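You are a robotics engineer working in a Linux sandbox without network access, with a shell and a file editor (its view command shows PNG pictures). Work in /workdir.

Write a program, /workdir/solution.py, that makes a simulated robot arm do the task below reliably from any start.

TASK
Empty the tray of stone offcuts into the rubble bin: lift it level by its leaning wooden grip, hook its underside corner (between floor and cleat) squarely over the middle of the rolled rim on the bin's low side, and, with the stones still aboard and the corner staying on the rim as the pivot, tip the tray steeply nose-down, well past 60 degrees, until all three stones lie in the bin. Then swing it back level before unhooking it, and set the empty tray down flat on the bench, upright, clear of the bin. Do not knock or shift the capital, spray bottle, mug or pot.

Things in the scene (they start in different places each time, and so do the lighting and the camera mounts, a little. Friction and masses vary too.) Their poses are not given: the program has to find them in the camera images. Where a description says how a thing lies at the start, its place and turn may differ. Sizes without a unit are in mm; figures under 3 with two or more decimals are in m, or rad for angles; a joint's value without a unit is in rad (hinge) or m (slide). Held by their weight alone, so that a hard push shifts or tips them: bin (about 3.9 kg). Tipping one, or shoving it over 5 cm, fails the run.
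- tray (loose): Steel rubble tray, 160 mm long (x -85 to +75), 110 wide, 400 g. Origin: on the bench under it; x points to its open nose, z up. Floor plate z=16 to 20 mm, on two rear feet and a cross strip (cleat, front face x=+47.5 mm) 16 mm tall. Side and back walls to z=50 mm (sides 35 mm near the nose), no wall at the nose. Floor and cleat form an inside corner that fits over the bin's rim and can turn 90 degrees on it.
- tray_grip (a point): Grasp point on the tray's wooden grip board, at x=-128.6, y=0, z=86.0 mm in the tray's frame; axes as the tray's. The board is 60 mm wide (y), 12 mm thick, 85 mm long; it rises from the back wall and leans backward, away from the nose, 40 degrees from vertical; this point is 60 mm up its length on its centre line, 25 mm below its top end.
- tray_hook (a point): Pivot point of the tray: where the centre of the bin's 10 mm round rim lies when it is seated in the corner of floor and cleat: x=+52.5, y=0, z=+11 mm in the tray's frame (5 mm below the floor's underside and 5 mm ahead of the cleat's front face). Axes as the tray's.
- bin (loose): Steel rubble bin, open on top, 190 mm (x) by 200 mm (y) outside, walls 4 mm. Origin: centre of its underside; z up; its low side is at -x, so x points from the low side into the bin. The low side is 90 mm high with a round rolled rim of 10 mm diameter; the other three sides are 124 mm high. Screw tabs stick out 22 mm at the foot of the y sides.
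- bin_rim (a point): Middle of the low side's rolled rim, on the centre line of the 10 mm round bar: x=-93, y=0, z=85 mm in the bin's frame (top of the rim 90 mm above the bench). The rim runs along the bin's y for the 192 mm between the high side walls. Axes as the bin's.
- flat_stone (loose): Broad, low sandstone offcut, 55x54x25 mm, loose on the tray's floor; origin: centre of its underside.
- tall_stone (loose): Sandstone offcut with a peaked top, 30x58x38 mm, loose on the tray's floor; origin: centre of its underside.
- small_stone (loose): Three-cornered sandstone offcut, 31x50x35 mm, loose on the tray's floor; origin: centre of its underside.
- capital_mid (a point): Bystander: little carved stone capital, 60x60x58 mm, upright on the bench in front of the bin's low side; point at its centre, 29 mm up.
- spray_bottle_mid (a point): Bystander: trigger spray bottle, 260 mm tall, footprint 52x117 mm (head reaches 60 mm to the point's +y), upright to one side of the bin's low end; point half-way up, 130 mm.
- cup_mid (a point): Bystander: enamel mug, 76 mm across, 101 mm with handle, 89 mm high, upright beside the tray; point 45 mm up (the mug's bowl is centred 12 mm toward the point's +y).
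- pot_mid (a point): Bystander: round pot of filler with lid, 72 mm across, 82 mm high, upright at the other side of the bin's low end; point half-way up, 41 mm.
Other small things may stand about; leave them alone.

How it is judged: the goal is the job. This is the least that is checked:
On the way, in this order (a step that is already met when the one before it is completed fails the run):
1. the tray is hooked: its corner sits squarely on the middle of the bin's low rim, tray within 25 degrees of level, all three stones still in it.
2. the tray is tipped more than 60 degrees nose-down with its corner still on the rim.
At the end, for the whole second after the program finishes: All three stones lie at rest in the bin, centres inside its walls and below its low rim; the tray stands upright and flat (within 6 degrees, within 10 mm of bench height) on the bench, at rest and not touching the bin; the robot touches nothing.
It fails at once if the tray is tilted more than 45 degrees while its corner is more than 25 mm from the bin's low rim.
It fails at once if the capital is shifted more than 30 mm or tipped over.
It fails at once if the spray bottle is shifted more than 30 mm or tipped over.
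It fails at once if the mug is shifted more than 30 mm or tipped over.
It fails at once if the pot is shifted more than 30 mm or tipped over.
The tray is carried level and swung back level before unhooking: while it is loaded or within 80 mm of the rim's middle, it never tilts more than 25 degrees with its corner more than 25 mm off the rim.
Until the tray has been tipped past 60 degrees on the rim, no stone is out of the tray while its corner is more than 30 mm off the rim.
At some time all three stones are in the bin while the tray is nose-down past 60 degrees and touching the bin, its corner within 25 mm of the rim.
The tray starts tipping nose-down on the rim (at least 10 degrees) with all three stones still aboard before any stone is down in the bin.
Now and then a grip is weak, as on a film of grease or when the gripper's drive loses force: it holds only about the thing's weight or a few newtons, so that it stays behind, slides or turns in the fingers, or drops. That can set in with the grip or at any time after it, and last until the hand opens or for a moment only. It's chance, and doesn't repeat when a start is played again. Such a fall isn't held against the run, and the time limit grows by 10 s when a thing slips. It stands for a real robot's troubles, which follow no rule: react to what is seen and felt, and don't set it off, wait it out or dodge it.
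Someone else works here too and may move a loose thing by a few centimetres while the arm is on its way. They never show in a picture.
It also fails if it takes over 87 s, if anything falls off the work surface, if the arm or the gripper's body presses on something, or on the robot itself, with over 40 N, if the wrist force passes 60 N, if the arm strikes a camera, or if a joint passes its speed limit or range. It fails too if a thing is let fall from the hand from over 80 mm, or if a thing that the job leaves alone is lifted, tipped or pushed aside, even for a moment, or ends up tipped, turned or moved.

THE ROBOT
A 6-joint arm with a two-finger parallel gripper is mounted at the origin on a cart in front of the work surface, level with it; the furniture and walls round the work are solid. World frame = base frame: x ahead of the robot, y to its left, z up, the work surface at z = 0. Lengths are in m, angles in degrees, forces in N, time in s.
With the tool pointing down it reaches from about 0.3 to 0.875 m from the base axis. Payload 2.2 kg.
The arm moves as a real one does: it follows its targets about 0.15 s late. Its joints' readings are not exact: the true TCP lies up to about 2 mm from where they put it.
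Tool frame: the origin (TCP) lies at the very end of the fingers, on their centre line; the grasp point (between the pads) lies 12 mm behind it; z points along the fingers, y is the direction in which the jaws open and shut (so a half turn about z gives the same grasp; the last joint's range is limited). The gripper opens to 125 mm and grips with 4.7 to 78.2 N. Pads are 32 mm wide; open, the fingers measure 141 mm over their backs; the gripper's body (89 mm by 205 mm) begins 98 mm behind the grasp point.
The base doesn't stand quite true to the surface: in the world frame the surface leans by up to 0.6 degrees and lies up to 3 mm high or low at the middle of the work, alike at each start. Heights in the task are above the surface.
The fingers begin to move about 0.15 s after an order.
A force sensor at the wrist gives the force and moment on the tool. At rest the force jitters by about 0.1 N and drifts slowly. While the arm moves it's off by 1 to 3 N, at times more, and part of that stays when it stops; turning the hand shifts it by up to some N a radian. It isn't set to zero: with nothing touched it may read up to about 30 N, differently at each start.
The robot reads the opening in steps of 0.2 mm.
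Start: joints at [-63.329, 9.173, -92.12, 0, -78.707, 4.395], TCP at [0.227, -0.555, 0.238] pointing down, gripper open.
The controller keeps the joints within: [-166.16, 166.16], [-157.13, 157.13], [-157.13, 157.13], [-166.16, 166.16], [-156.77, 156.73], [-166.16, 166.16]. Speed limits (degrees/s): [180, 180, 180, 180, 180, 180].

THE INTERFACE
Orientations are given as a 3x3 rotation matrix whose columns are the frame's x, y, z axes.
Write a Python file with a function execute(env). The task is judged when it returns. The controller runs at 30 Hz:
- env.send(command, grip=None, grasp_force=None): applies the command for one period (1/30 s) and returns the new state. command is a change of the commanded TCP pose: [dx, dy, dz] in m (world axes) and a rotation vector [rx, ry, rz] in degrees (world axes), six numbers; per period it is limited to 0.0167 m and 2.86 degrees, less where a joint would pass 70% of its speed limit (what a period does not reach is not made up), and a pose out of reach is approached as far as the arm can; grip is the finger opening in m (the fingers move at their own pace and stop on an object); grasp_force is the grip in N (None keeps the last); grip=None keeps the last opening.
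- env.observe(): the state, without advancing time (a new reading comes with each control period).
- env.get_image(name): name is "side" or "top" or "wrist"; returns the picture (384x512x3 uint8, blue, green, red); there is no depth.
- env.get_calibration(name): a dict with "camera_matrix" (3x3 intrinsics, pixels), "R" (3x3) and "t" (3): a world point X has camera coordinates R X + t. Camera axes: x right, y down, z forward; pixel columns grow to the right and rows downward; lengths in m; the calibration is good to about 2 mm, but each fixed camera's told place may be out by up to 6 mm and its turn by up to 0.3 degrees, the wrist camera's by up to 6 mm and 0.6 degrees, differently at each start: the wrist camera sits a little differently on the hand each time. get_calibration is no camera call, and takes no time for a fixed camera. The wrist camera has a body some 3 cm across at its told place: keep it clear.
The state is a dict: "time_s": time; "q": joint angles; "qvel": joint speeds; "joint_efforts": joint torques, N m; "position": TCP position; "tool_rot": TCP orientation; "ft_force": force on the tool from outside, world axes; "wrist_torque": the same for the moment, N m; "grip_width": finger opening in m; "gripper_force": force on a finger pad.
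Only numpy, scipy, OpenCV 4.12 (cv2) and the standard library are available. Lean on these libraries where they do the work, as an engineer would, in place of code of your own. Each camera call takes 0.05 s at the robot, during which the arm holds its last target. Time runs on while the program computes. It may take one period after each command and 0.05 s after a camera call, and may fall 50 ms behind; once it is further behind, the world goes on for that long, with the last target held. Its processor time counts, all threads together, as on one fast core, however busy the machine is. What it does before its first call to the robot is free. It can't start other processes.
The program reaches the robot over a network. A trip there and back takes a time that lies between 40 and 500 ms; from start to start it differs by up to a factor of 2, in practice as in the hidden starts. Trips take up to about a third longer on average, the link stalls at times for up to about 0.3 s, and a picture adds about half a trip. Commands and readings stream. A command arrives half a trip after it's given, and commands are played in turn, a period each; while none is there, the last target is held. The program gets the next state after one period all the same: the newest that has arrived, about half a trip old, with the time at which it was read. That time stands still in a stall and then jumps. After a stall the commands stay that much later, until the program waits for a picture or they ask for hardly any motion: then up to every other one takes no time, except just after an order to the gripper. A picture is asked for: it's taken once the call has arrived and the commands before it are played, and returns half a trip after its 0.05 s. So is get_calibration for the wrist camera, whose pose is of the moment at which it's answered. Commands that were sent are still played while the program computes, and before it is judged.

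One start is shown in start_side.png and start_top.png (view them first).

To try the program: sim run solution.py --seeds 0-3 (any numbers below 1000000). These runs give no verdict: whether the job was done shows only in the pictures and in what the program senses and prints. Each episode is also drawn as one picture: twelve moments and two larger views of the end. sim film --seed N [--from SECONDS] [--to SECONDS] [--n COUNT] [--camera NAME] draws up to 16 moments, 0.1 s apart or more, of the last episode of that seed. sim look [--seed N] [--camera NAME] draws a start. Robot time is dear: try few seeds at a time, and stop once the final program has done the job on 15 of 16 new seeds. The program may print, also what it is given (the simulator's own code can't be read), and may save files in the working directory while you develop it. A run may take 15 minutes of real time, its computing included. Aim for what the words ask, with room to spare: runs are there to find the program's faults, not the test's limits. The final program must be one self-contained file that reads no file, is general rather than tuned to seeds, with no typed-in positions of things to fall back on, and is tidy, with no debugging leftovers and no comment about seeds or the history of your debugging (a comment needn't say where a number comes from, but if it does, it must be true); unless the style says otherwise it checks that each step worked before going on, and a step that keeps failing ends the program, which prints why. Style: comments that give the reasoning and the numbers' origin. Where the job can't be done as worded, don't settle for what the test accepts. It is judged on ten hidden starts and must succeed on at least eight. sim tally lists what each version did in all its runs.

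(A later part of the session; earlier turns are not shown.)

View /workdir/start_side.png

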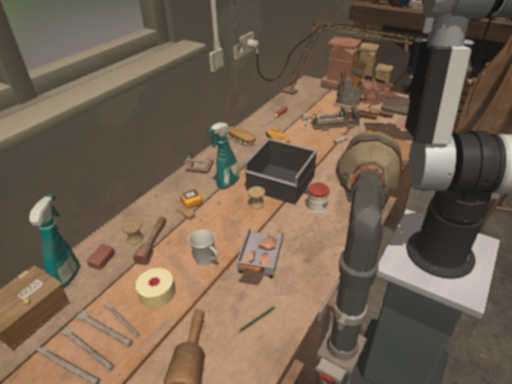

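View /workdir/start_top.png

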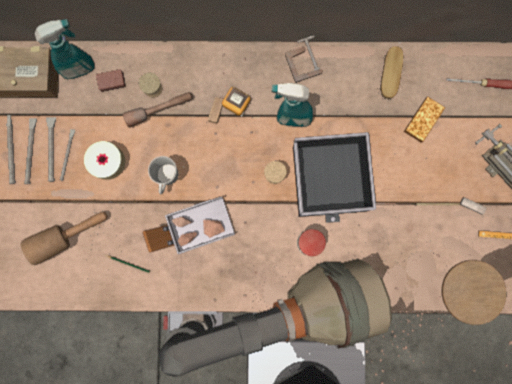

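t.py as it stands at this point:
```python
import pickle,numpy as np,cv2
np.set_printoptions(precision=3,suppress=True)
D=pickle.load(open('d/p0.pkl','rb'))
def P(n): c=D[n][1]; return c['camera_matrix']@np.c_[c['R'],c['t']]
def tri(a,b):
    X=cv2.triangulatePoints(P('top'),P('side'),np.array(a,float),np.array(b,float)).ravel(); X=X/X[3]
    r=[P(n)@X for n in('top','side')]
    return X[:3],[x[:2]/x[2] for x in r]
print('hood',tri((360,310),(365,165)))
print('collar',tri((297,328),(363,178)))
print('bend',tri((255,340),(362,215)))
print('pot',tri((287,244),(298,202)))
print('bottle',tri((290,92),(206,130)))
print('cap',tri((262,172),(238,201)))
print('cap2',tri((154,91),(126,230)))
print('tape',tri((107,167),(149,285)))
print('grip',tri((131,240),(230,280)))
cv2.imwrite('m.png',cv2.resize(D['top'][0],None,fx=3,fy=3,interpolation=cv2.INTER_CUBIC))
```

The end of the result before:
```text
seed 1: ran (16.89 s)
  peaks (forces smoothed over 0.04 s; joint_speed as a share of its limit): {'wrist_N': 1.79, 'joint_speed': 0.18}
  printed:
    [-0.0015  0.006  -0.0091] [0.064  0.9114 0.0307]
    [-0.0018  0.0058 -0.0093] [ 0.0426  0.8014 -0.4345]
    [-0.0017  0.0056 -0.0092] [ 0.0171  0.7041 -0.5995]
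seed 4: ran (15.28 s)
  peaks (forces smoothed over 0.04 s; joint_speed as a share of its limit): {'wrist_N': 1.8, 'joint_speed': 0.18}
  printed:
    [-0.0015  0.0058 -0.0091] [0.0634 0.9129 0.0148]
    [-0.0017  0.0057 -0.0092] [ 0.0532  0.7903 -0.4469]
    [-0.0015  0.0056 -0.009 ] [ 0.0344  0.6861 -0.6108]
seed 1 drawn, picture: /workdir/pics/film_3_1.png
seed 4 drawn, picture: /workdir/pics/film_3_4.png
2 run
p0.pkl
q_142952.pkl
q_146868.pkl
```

```bash
cd /workdir; python3 -c "
import cv2,numpy as np,pickle,glob
rows=[]
for f in sorted(glob.glob('d/q_*')):
    log,sh=pickle.load(open(f,'rb'))
    rows.append(np.hstack([s[1] for s in sh if s[0]=='wrist']))
    rows.append(np.hstack([sh[4][1],sh[5][1],sh[8][1]]))
cv2.imwrite('m.png',np.vstack(rows))
cv2.imwrite('m2.png',cv2.resize(np.hstack([sh[3][1],sh[6][1]]),None,fx=2,fy=2,interpolation=cv2.INTER_CUBIC))
"
```

View /workdir/m.png

View /workdir/m2.png

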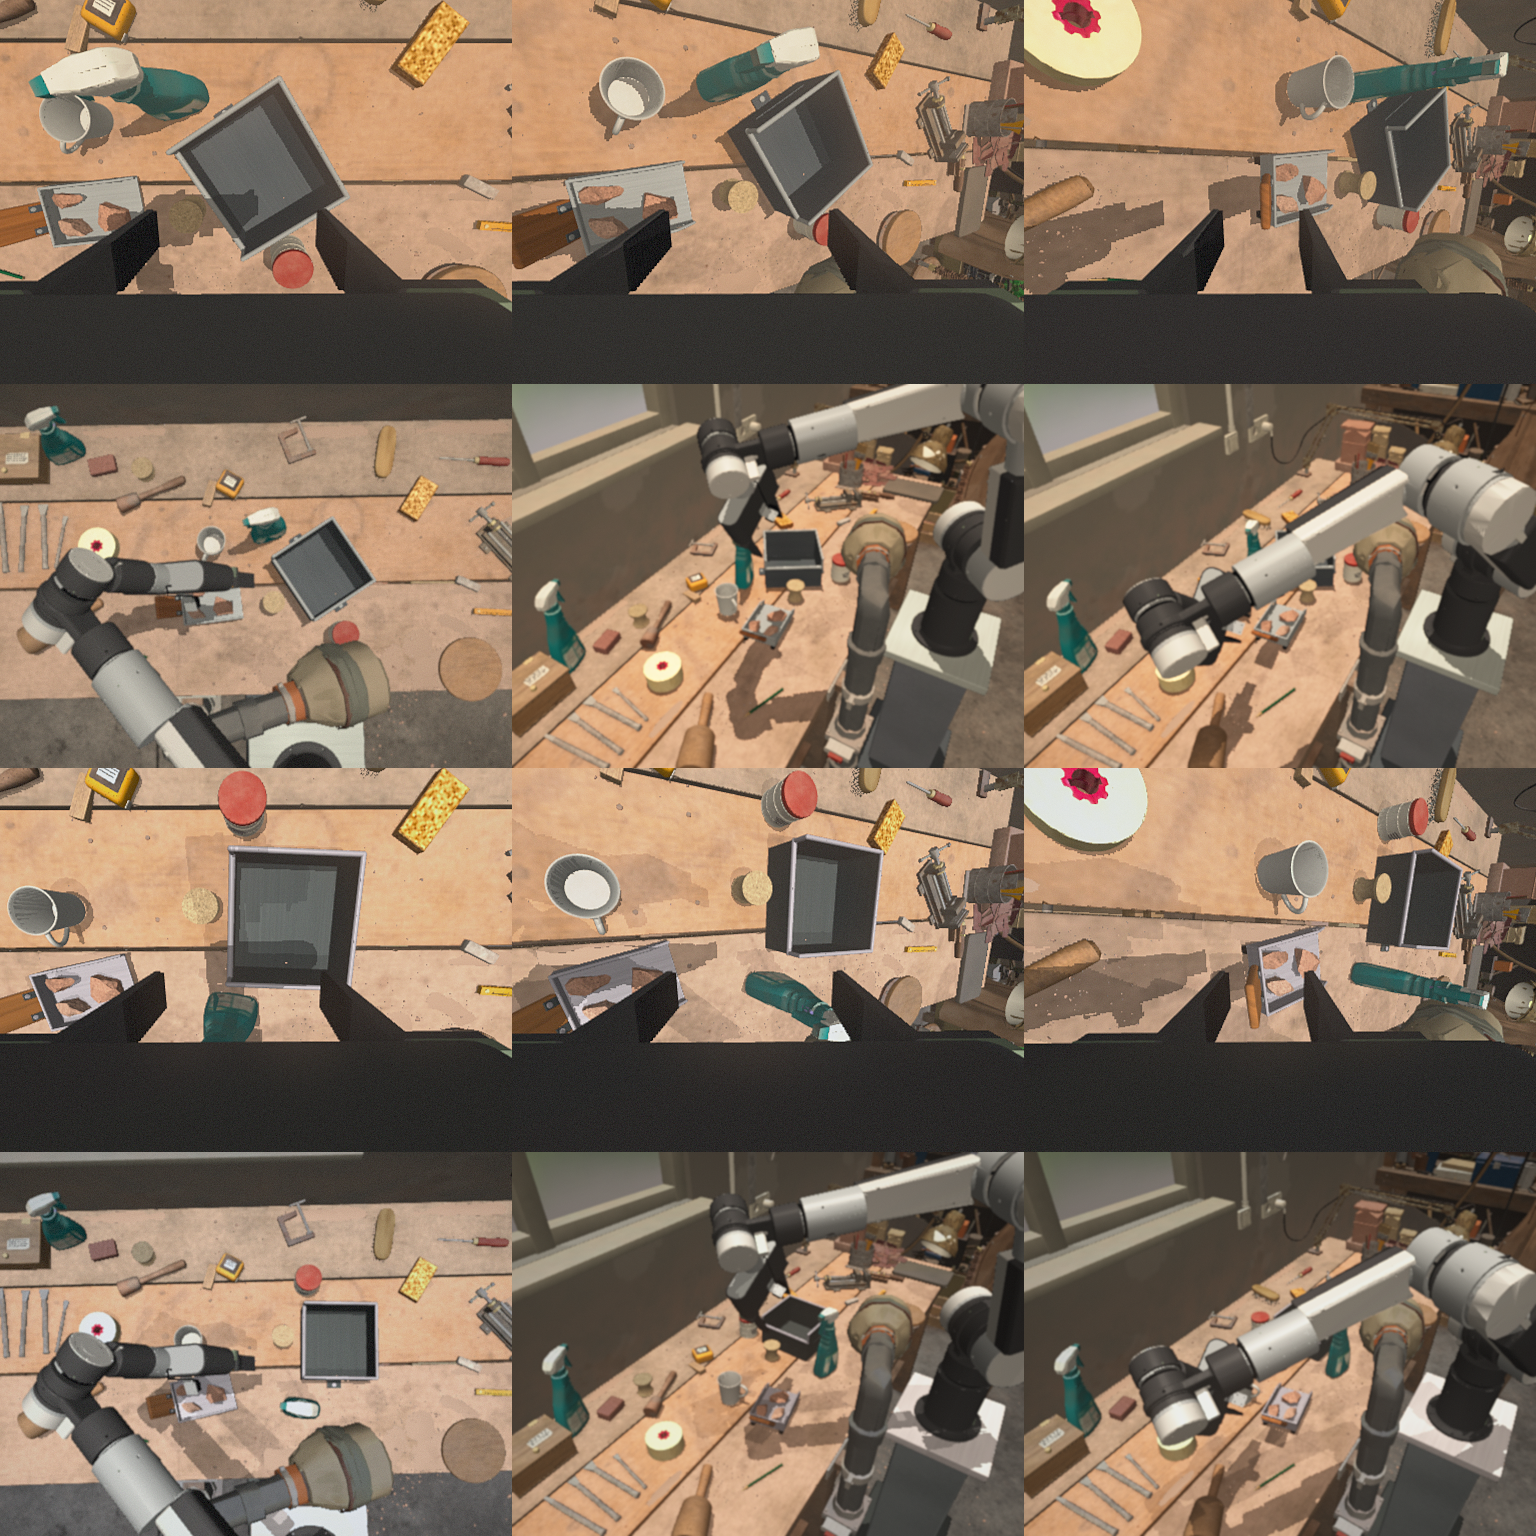

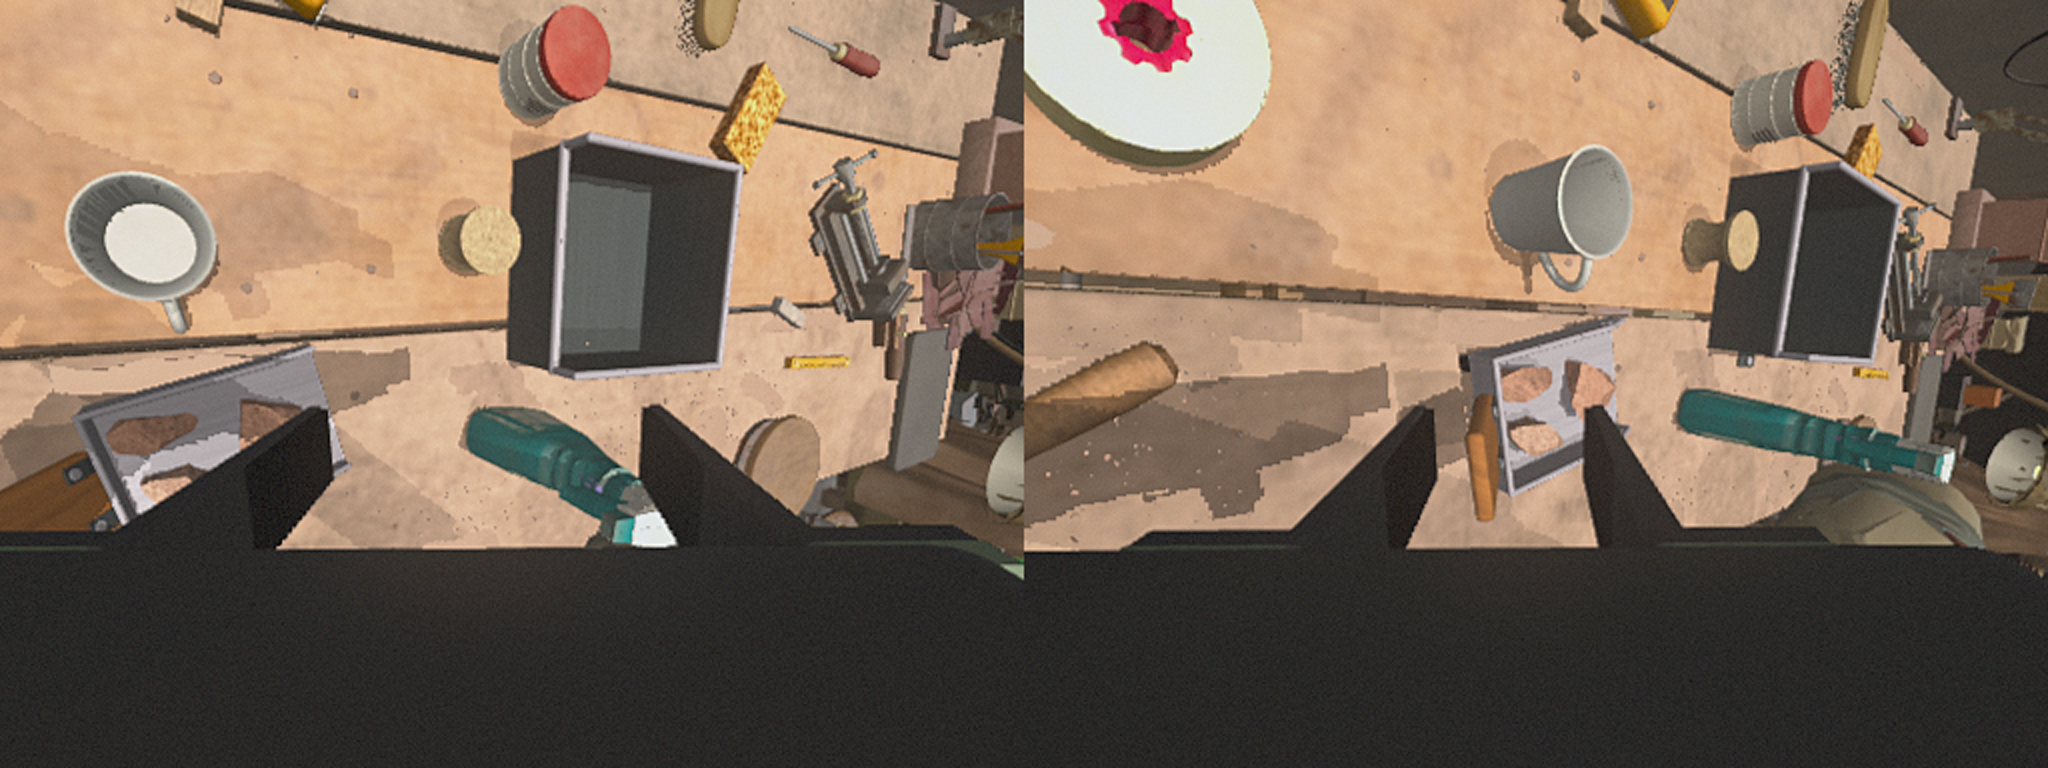

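```bash
cd /workdir; cat > kin.py <<'E'
import numpy as np,pickle,glob
from scipy.spatial.transform import Rotation as Rot
from scipy.optimize import least_squares
np.set_printoptions(precision=4,suppress=True,linewidth=160)
def r(a,v): return Rot.from_euler(a,v,degrees=True).as_matrix()
def fk(q,P,sg=(1,-1,1,-1,1)):
    d1,a1,a2,a3,d4,d6,o1,o2=P
    R=r('z',q[0]); p=R@[a1,o1,d1]; S=p
    R=R@r('y',sg[0]*q[1]); p=p+R@[0,0,a2]; E=p
    R=R@r('y',sg[1]*q[2]); p=p+R@[a3,0,d4]; W=p
    R=R@r('z',sg[2]*q[3])@r('y',sg[3]*q[4]); p=p+R@[0,o2,d6]
    R=R@r('z',sg[4]*q[5]+180)
    return p,R,(S,E,W)
if __name__=='__main__':
    log,sh=pickle.load(open(sorted(glob.glob('d/q_*'))[0],'rb'))
    S=[l[2] for l in log[::6]]
    import itertools
    for sg in itertools.product([1],[-1],[1,-1],[-1],[1,-1]):
        print(sg,max(np.abs(fk(s['q'],[0]*8,sg)[1]-s['tool_rot']).max() for s in S))
    f=least_squares(lambda P:np.concatenate([fk(s['q'],P)[0]-s['position'] for s in S]),[.3,0,.4,0,.4,.3,0,0])
    print(f.x,np.abs(f.fun).max())
    for l in log[::6]: s=l[2];print(s['time_s'],s['q'],s['ft_force'],s['wrist_torque'],s['grip_width'])
E
python3 kin.py
```

```text
(1, -1, 1, -1, 1) 7.771561172376096e-16
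(1, -1, 1, -1, -1) 1.355595376652577
(1, -1, -1, -1, 1) 0.6585581786025012
(1, -1, -1, -1, -1) 1.4214799673335687
[ 0.3396 -0.      0.4041 -0.      0.5444  0.3934  0.0159 -0.0618] 2.588999570285466e-10
0.9167 [-63.3274   9.5341 -92.7037   0.1362 -78.6937   4.3946] [ 0.8834 -6.8249 -3.4907] [0.037  0.009  0.0002] 0.12509499999999998
1.1167 [-63.3273   9.5346 -92.7027   0.1365 -78.6934   4.3958] [ 0.9177 -6.7943 -3.4241] [ 0.0223  0.0126 -0.002 ] 0.12509499999999998
1.3167 [-63.3273   9.5336 -92.7041   0.1363 -78.6939   4.3957] [ 0.9029 -6.823  -3.2893] [0.0232 0.0225 0.0037] 0.12509499999999998
1.5167 [-62.3818   9.0524 -92.3673   0.0517 -79.0507   4.2765] [ 0.331  -7.8996 -3.2499] [-0.0147  0.0861  0.0147] 0.12509499999999998
1.7167 [-59.4042   8.0858 -91.7337   0.038  -80.1405   3.9394] [-0.117  -7.2723 -3.9679] [ 0.0154  0.0774 -0.0018] 0.12509499999999998
1.9167 [-55.1408   7.3553 -90.6796   0.0463 -81.7175   3.4727] [ 1.4985 -6.1467 -2.4254] [ 0.0406  0.0492 -0.0133] 0.12509499999999998
2.1167 [-50.2955   7.1654 -88.7923   0.0531 -83.5797   2.9053] [ 1.2385 -5.1343 -4.294 ] [0.0444 0.0213 0.0065] 0.12509499999999998
2.3167 [-45.6068   7.571  -86.1921   0.0358 -85.4833   2.2562] [ 3.7441 -4.9314 -2.5657] [ 0.0807  0.0054 -0.0149] 0.12509499999999998
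2.5167 [-41.7881   8.5088 -83.4725   0.0192 -87.1223   1.6068] [ 2.4042 -4.3178 -1.5561] [ 0.1132 -0.0141 -0.0125] 0.12509499999999998
2.7167 [-39.5376   9.4113 -81.478   -0.036  -88.1804   1.1364] [ 3.2865 -5.2642 -2.5675] [ 0.12   -0.0228 -0.0051] 0.12509499999999998
2.9167 [-38.8679   9.565  -81.1192  -0.11   -88.423    0.9626] [ 2.0824 -6.1384 -3.411 ] [-0.0303  0.029  -0.0109] 0.12509499999999998
3.1167 [-37.1944   8.2491 -82.6712  -0.1098 -88.2636   0.7298] [ 2.8959 -6.2182 -3.0802] [-0.0054  0.0619 -0.0108] 0.12509499999999998
3.3167 [-33.8222   5.8906 -85.4792  -0.1058 -87.7313   0.4416] [ 2.0069 -5.0368 -4.3423] [ 0.0304  0.0688 -0.0124] 0.12509499999999998
3.5167 [-29.1218   3.2199 -88.6447  -0.1018 -87.2032   0.2934] [-0.4282 -4.9997 -3.0785] [ 0.0289  0.0579 -0.0145] 0.12509499999999998
3.7167 [-23.361    0.8144 -91.5256  -0.1002 -86.6944   0.3681] [ 3.0297 -3.7866 -3.5215] [ 0.0468  0.0645 -0.0162] 0.12509499999999998
3.9167 [-17.02    -0.8477 -93.6396  -0.0961 -86.2219   0.7565] [ 0.6278 -2.5607 -5.4168] [ 0.072   0.0496 -0.0257] 0.12509499999999998
4.1167 [-10.7202  -1.5457 -94.7785  -0.0928 -85.7685   1.2619] [ 3.5967 -2.9311 -2.4646] [ 0.0759  0.0708 -0.0242] 0.12509499999999998
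4.3167 [ -5.1271  -1.4781 -95.0294  -0.0922 -85.3608   1.7077] [ 4.1727 -2.551  -3.4013] [ 0.1016  0.0514 -0.0106] 0.12509499999999998
4.5167 [ -0.8374  -0.8446 -94.9303  -0.0854 -85.0364   1.9855] [ 3.6732 -1.0605 -2.8297] [ 0.1245  0.0696 -0.0066] 0.12509499999999998
4.7167 [  1.6215  -0.1468 -94.4239  -0.0798 -84.8069   2.1361] [ 3.2835 -1.5142 -3.412 ] [ 0.1376  0.0521 -0.0116] 0.12509499999999998
4.9167 [  2.1271   0.1176 -94.2338  -0.0955 -84.7574   2.177 ] [ 2.714  -1.7679 -3.4708] [ 0.0652  0.0616 -0.0241] 0.12509499999999998
5.1167 [  2.1346   0.152  -94.1967  -0.0978 -84.7434   2.185 ] [ 2.6827 -1.9712 -3.1746] [ 0.0455  0.0664 -0.0227] 0.12509499999999998
6.1667 [  2.2036   0.1692 -94.1863  -0.0976 -84.7366   2.1898] [ 2.4655 -2.0346 -3.269 ] [ 0.047   0.0675 -0.0237] 0.12509499999999998
6.3667 [  2.2049   0.1684 -94.1842  -0.0983 -84.735    2.1915] [ 2.4585 -2.0444 -3.3047] [ 0.0605  0.067  -0.0172] 0.12509499999999998
6.5667 [  2.5286   0.1727 -94.1876  -0.364  -84.7345   2.6217] [ 2.1712 -2.1775 -3.3581] [ 0.0109  0.086  -0.0175] 0.12509499999999998
6.7667 [  4.6726  -0.0766 -94.6083  -1.7997 -84.6811   4.8544] [ 2.3973 -2.6096 -3.1197] [ 0.0702  0.0694 -0.0229] 0.12509499999999998
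6.9667 [  8.6444  -0.2941 -95.2271  -4.4486 -84.6805   9.0077] [ 1.4538 -1.4107 -2.5927] [ 0.1433  0.053  -0.015 ] 0.12509499999999998
7.1667 [ 14.0037  -0.049  -95.5316  -7.9255 -85.3219  14.605 ] [ 1.9445 -0.319  -3.5986] [ 0.2504  0.0773 -0.0036] 0.12509499999999998
7.3667 [ 20.0178   1.2407 -95.3921 -11.6598 -86.6963  20.8355] [ 1.2605 -1.6815 -3.3685] [ 0.3936  0.0932 -0.0134] 0.12509499999999998
7.5667 [ 25.9896   3.5418 -94.2038 -15.1917 -88.759   26.9025] [ 1.7074 -1.5719 -4.2865] [ 0.5133  0.0823 -0.0044] 0.12509499999999998
7.7667 [ 31.336    6.6361 -92.2679 -18.1515 -91.2968  32.1889] [ 2.5894 -1.7922 -2.9239] [0.6494 0.0863 0.0064] 0.12509499999999998
7.9667 [ 35.6783   9.9973 -89.9109 -20.4148 -93.9197  36.3208] [ 3.1813  0.5567 -3.9641] [0.7592 0.0893 0.011 ] 0.12509499999999998
8.1667 [ 38.7622  12.9737 -87.6329 -22.013  -96.3072  39.1703] [ 2.8559 -0.2713 -4.5947] [0.8537 0.099  0.0031] 0.12509499999999998
8.3667 [ 40.4296  14.8561 -86.0781 -22.9007 -97.841   40.7124] [ 2.1114  0.3884 -4.1417] [ 0.913   0.0949 -0.0063] 0.12509499999999998
8.5667 [ 40.7869  15.2784 -85.676  -23.1448 -98.2848  41.1021] [ 2.4165 -0.1076 -4.5898] [0.8742 0.1062 0.0117] 0.12509499999999998
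8.7667 [ 40.8049  15.2991 -85.6435 -23.1647 -98.3346  41.1396] [ 2.6868 -0.3229 -4.3976] [0.8665 0.0909 0.0064] 0.12509499999999998
10.8667 [ 40.8613  15.3449 -85.6269 -23.1685 -98.3441  41.1442] [ 2.4205 -0.1816 -4.5988] [0.8723 0.1015 0.0197] 0.12509499999999998
11.0667 [ 40.8614  15.3445 -85.6278 -23.1676 -98.3456  41.141 ] [ 2.5633 -0.2085 -4.4175] [0.8761 0.0827 0.0173] 0.12509499999999998
11.2667 [ 41.0149  15.4954 -85.517  -23.1849 -98.3976  41.3108] [ 2.8462 -0.8888 -4.2255] [0.8078 0.072  0.0152] 0.11563899999999999
11.4667 [ 42.1927  16.6931 -84.8102 -23.2019 -98.6107  42.3061] [ 3.3632 -0.9739 -5.0439] [0.831  0.0921 0.0169] 0.066192
11.6667 [ 44.3877  19.1219 -83.2583 -23.2226 -99.0869  44.0845] [ 1.5452 -1.5839 -4.7428] [0.8757 0.1034 0.0128] 0.060085
11.8667 [ 47.1665  22.6264 -80.7288 -23.2349 -99.8704  46.2682] [ 1.5556  0.0449 -3.2553] [0.9042 0.1106 0.0123] 0.060085
12.0667 [  50.1728   27.0596  -77.1678  -23.2336 -100.9912   48.4789] [ 3.0755  0.8958 -5.5826] [0.957  0.1251 0.0091] 0.060085
12.2667 [  53.0963   32.1553  -72.6204  -23.2337 -102.4683   50.4217] [ 2.619   1.4061 -5.6419] [1.0035 0.1442 0.0159] 0.060085
12.4667 [  55.7113   37.5242  -67.3506  -23.2751 -104.2558   51.9073] [ 1.7774  1.0123 -4.0886] [1.0468 0.1737 0.013 ] 0.060085
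12.6667 [  57.8565   42.7008  -61.8509  -23.3706 -106.1861   52.884 ] [ 2.8652  0.4356 -3.602 ] [1.0992 0.1729 0.0155] 0.060085
12.8667 [  59.43     47.0598  -56.9185  -23.5047 -107.9607   53.3954] [ 2.9759  0.7511 -5.6096] [1.1351 0.1917 0.0205] 0.060085
13.0667 [  60.3203   49.79    -53.68    -23.6119 -109.1786   53.5841] [ 2.0467  1.2937 -5.5182] [1.1816 0.2159 0.012 ] 0.060085
13.2667 [  60.417    50.2089  -52.8043  -23.6965 -109.5862   53.6185] [ 2.8084  1.0575 -4.7545] [1.0869 0.1838 0.036 ] 0.060085
13.4667 [  60.4222   50.2242  -52.7655  -23.6967 -109.6148   53.6194] [ 2.3932  0.3826 -4.8927] [1.0936 0.1908 0.034 ] 0.060085
```

```bash
cd /workdir; mkdir -p looks; for s in $(seq 8 39); do f=$(sim look --seed $s --camera top | awk '{print $2}'); mv $f looks/top_$s.png; done; for i in 1 2 3 4 5 6 7 8; do cp pics/look_$i.png looks/top_$((i-1)).png; done; python3 -c "
import cv2,numpy as np
I=[cv2.imread(f'looks/top_{i}.png')[60:320,80:460] for i in range(8,40)]
cv2.imwrite('m.png',np.vstack([np.hstack(I[i:i+5]) for i in range(0,30,5)]))
import pickle,glob
W=[s[1] for f in sorted(glob.glob('d/q_*')) for s in pickle.load(open(f,'rb'))[1] if s[0]=='wrist']+[cv2.imread(f'looks/top_{i}.png') for i in (1,2,6)]
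def c(i):
    i=cv2.GaussianBlur(i.astype('f4'),(0,0),.7)+4; v=np.log(i[...,2]/i[...,0]); return np.clip(v*200+50,0,255).astype('u1')
W=[c(i) for i in W]
cv2.imwrite('m2.png',np.vstack([np.hstack(W[i:i+3]) for i in (0,3,6)]))
"
```

View /workdir/m.png

View /workdir/m2.png

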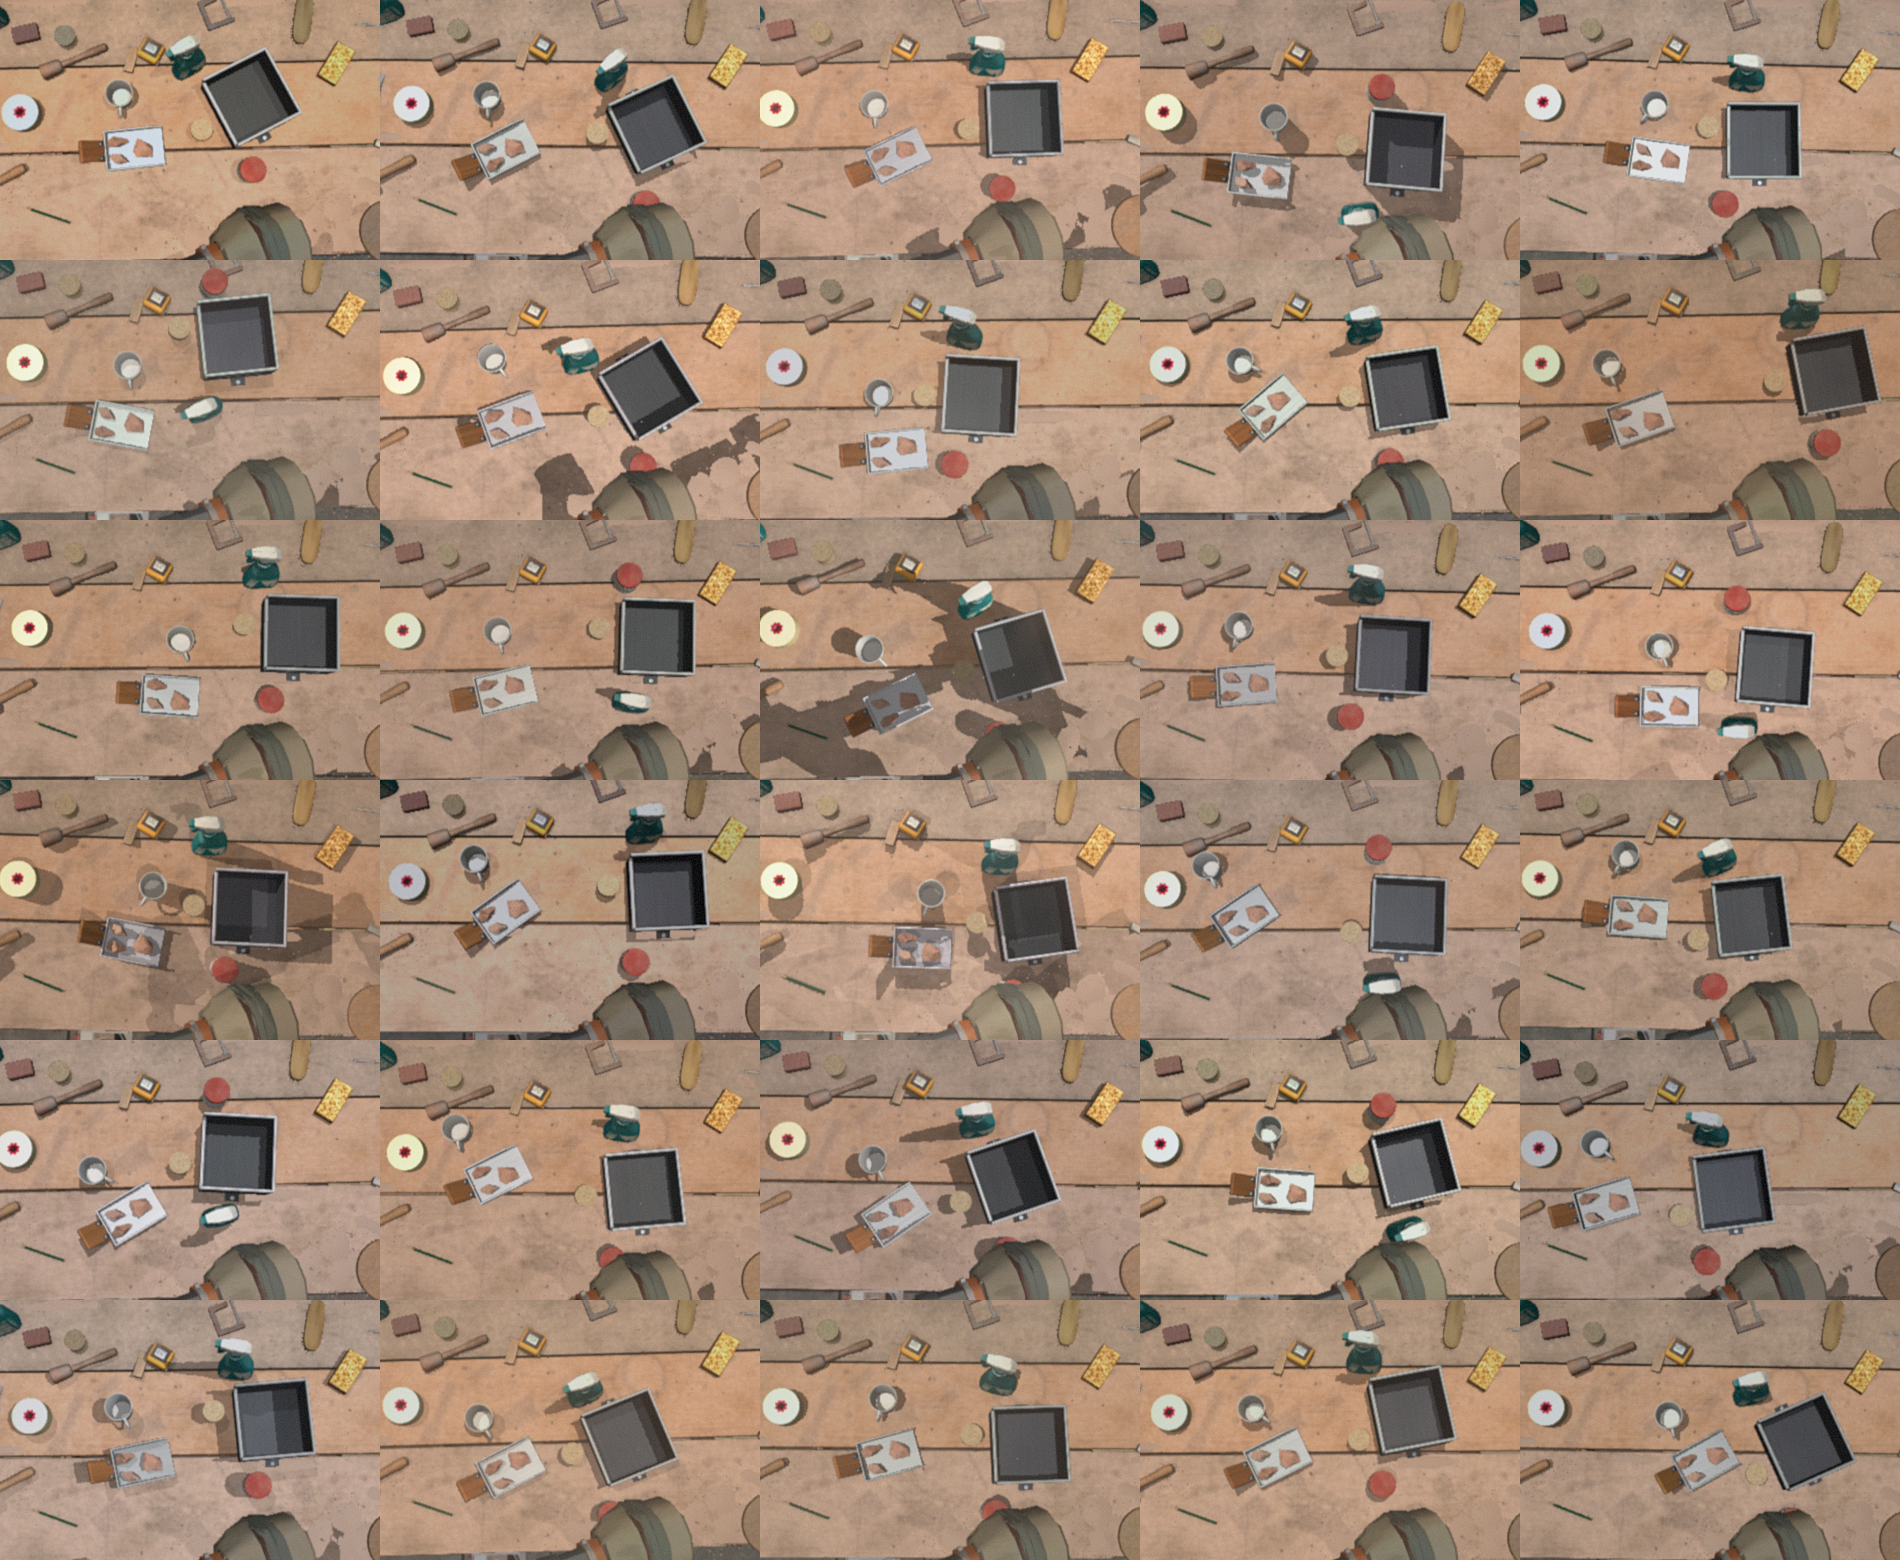

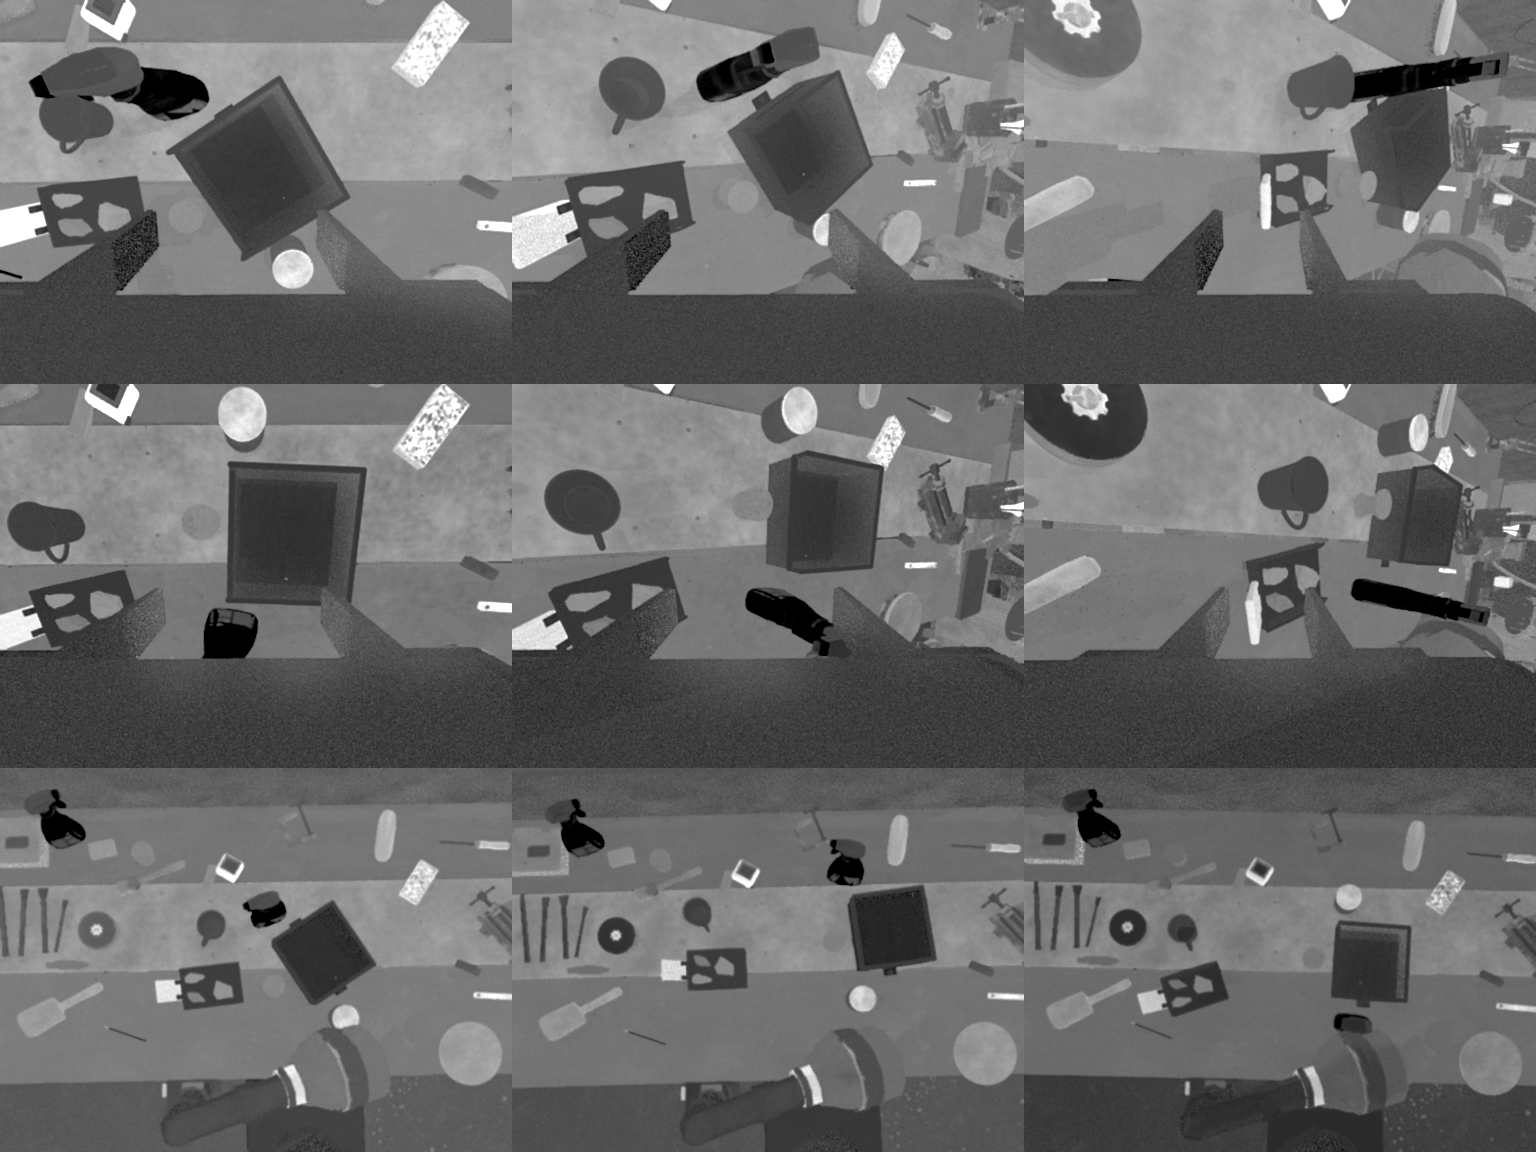

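```bash
cd /workdir; cat > t.py <<'E'
import cv2,numpy as np,pickle,glob
np.set_printoptions(precision=4,suppress=True,linewidth=160)
out=[]
for f in sorted(glob.glob('d/q_*')):
    log,sh=pickle.load(open(f,'rb'))
    W=[s for s in sh if s[0]=='wrist']
    for n,im,c,s in W:
        R,t=c['R'],c['t'];Rt=s['tool_rot']
        print(Rt.T@(-R.T@t-s['position']), cv2.Rodrigues(Rt.T@R.T)[0].ravel(),c['camera_matrix'].ravel()[[0,2,5]])
    def z(im,x,y,w,h,k): return cv2.resize(im[y:y+h,x:x+w],None,fx=k,fy=k,interpolation=cv2.INTER_CUBIC)
    n,im,c,s=W[2]
    g=(255*(im/255.)**.6).astype('u1')
    o=z(g,120,140,210,170,4)
    for y in(-1,1):
        P=np.array([[.016,y*s['grip_width']/2,-.06],[.016,y*s['grip_width']/2,0],[-.016,y*s['grip_width']/2,0],[-.016,y*s['grip_width']/2,-.06]])@s['tool_rot'].T+s['position']
        u=(P@c['R'].T+c['t'])@c['camera_matrix'].T;u=u[:,:2]/u[:,2:]
        cv2.polylines(o,[np.int32((u-[120,140]+.5)*4)],False,(0,255,0))
    out.append(np.hstack([o,z(W[1][1],200,50,210,170,4)]))
cv2.imwrite('m.png',np.vstack(out))
E
python3 t.py
```

View /workdir/m.png

```text
[ 0.0736  0.0105 -0.2045] [-0.1796 -0.1791  1.564 ] [271.0776 255.755  192.8489]
[ 0.0736  0.0105 -0.2045] [-0.1796 -0.1792  1.564 ] [271.0776 255.755  192.8489]
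[ 0.0736  0.0105 -0.2045] [-0.1796 -0.1791  1.564 ] [271.0776 255.755  192.8489]
[ 0.0736  0.0105 -0.2045] [-0.1797 -0.1792  1.564 ] [271.0776 255.755  192.8489]
[ 0.0736  0.0105 -0.2045] [-0.1797 -0.1792  1.564 ] [271.0776 255.755  192.8489]
[ 0.0736  0.0105 -0.2045] [-0.1797 -0.1792  1.564 ] [271.0776 255.755  192.8489]
```

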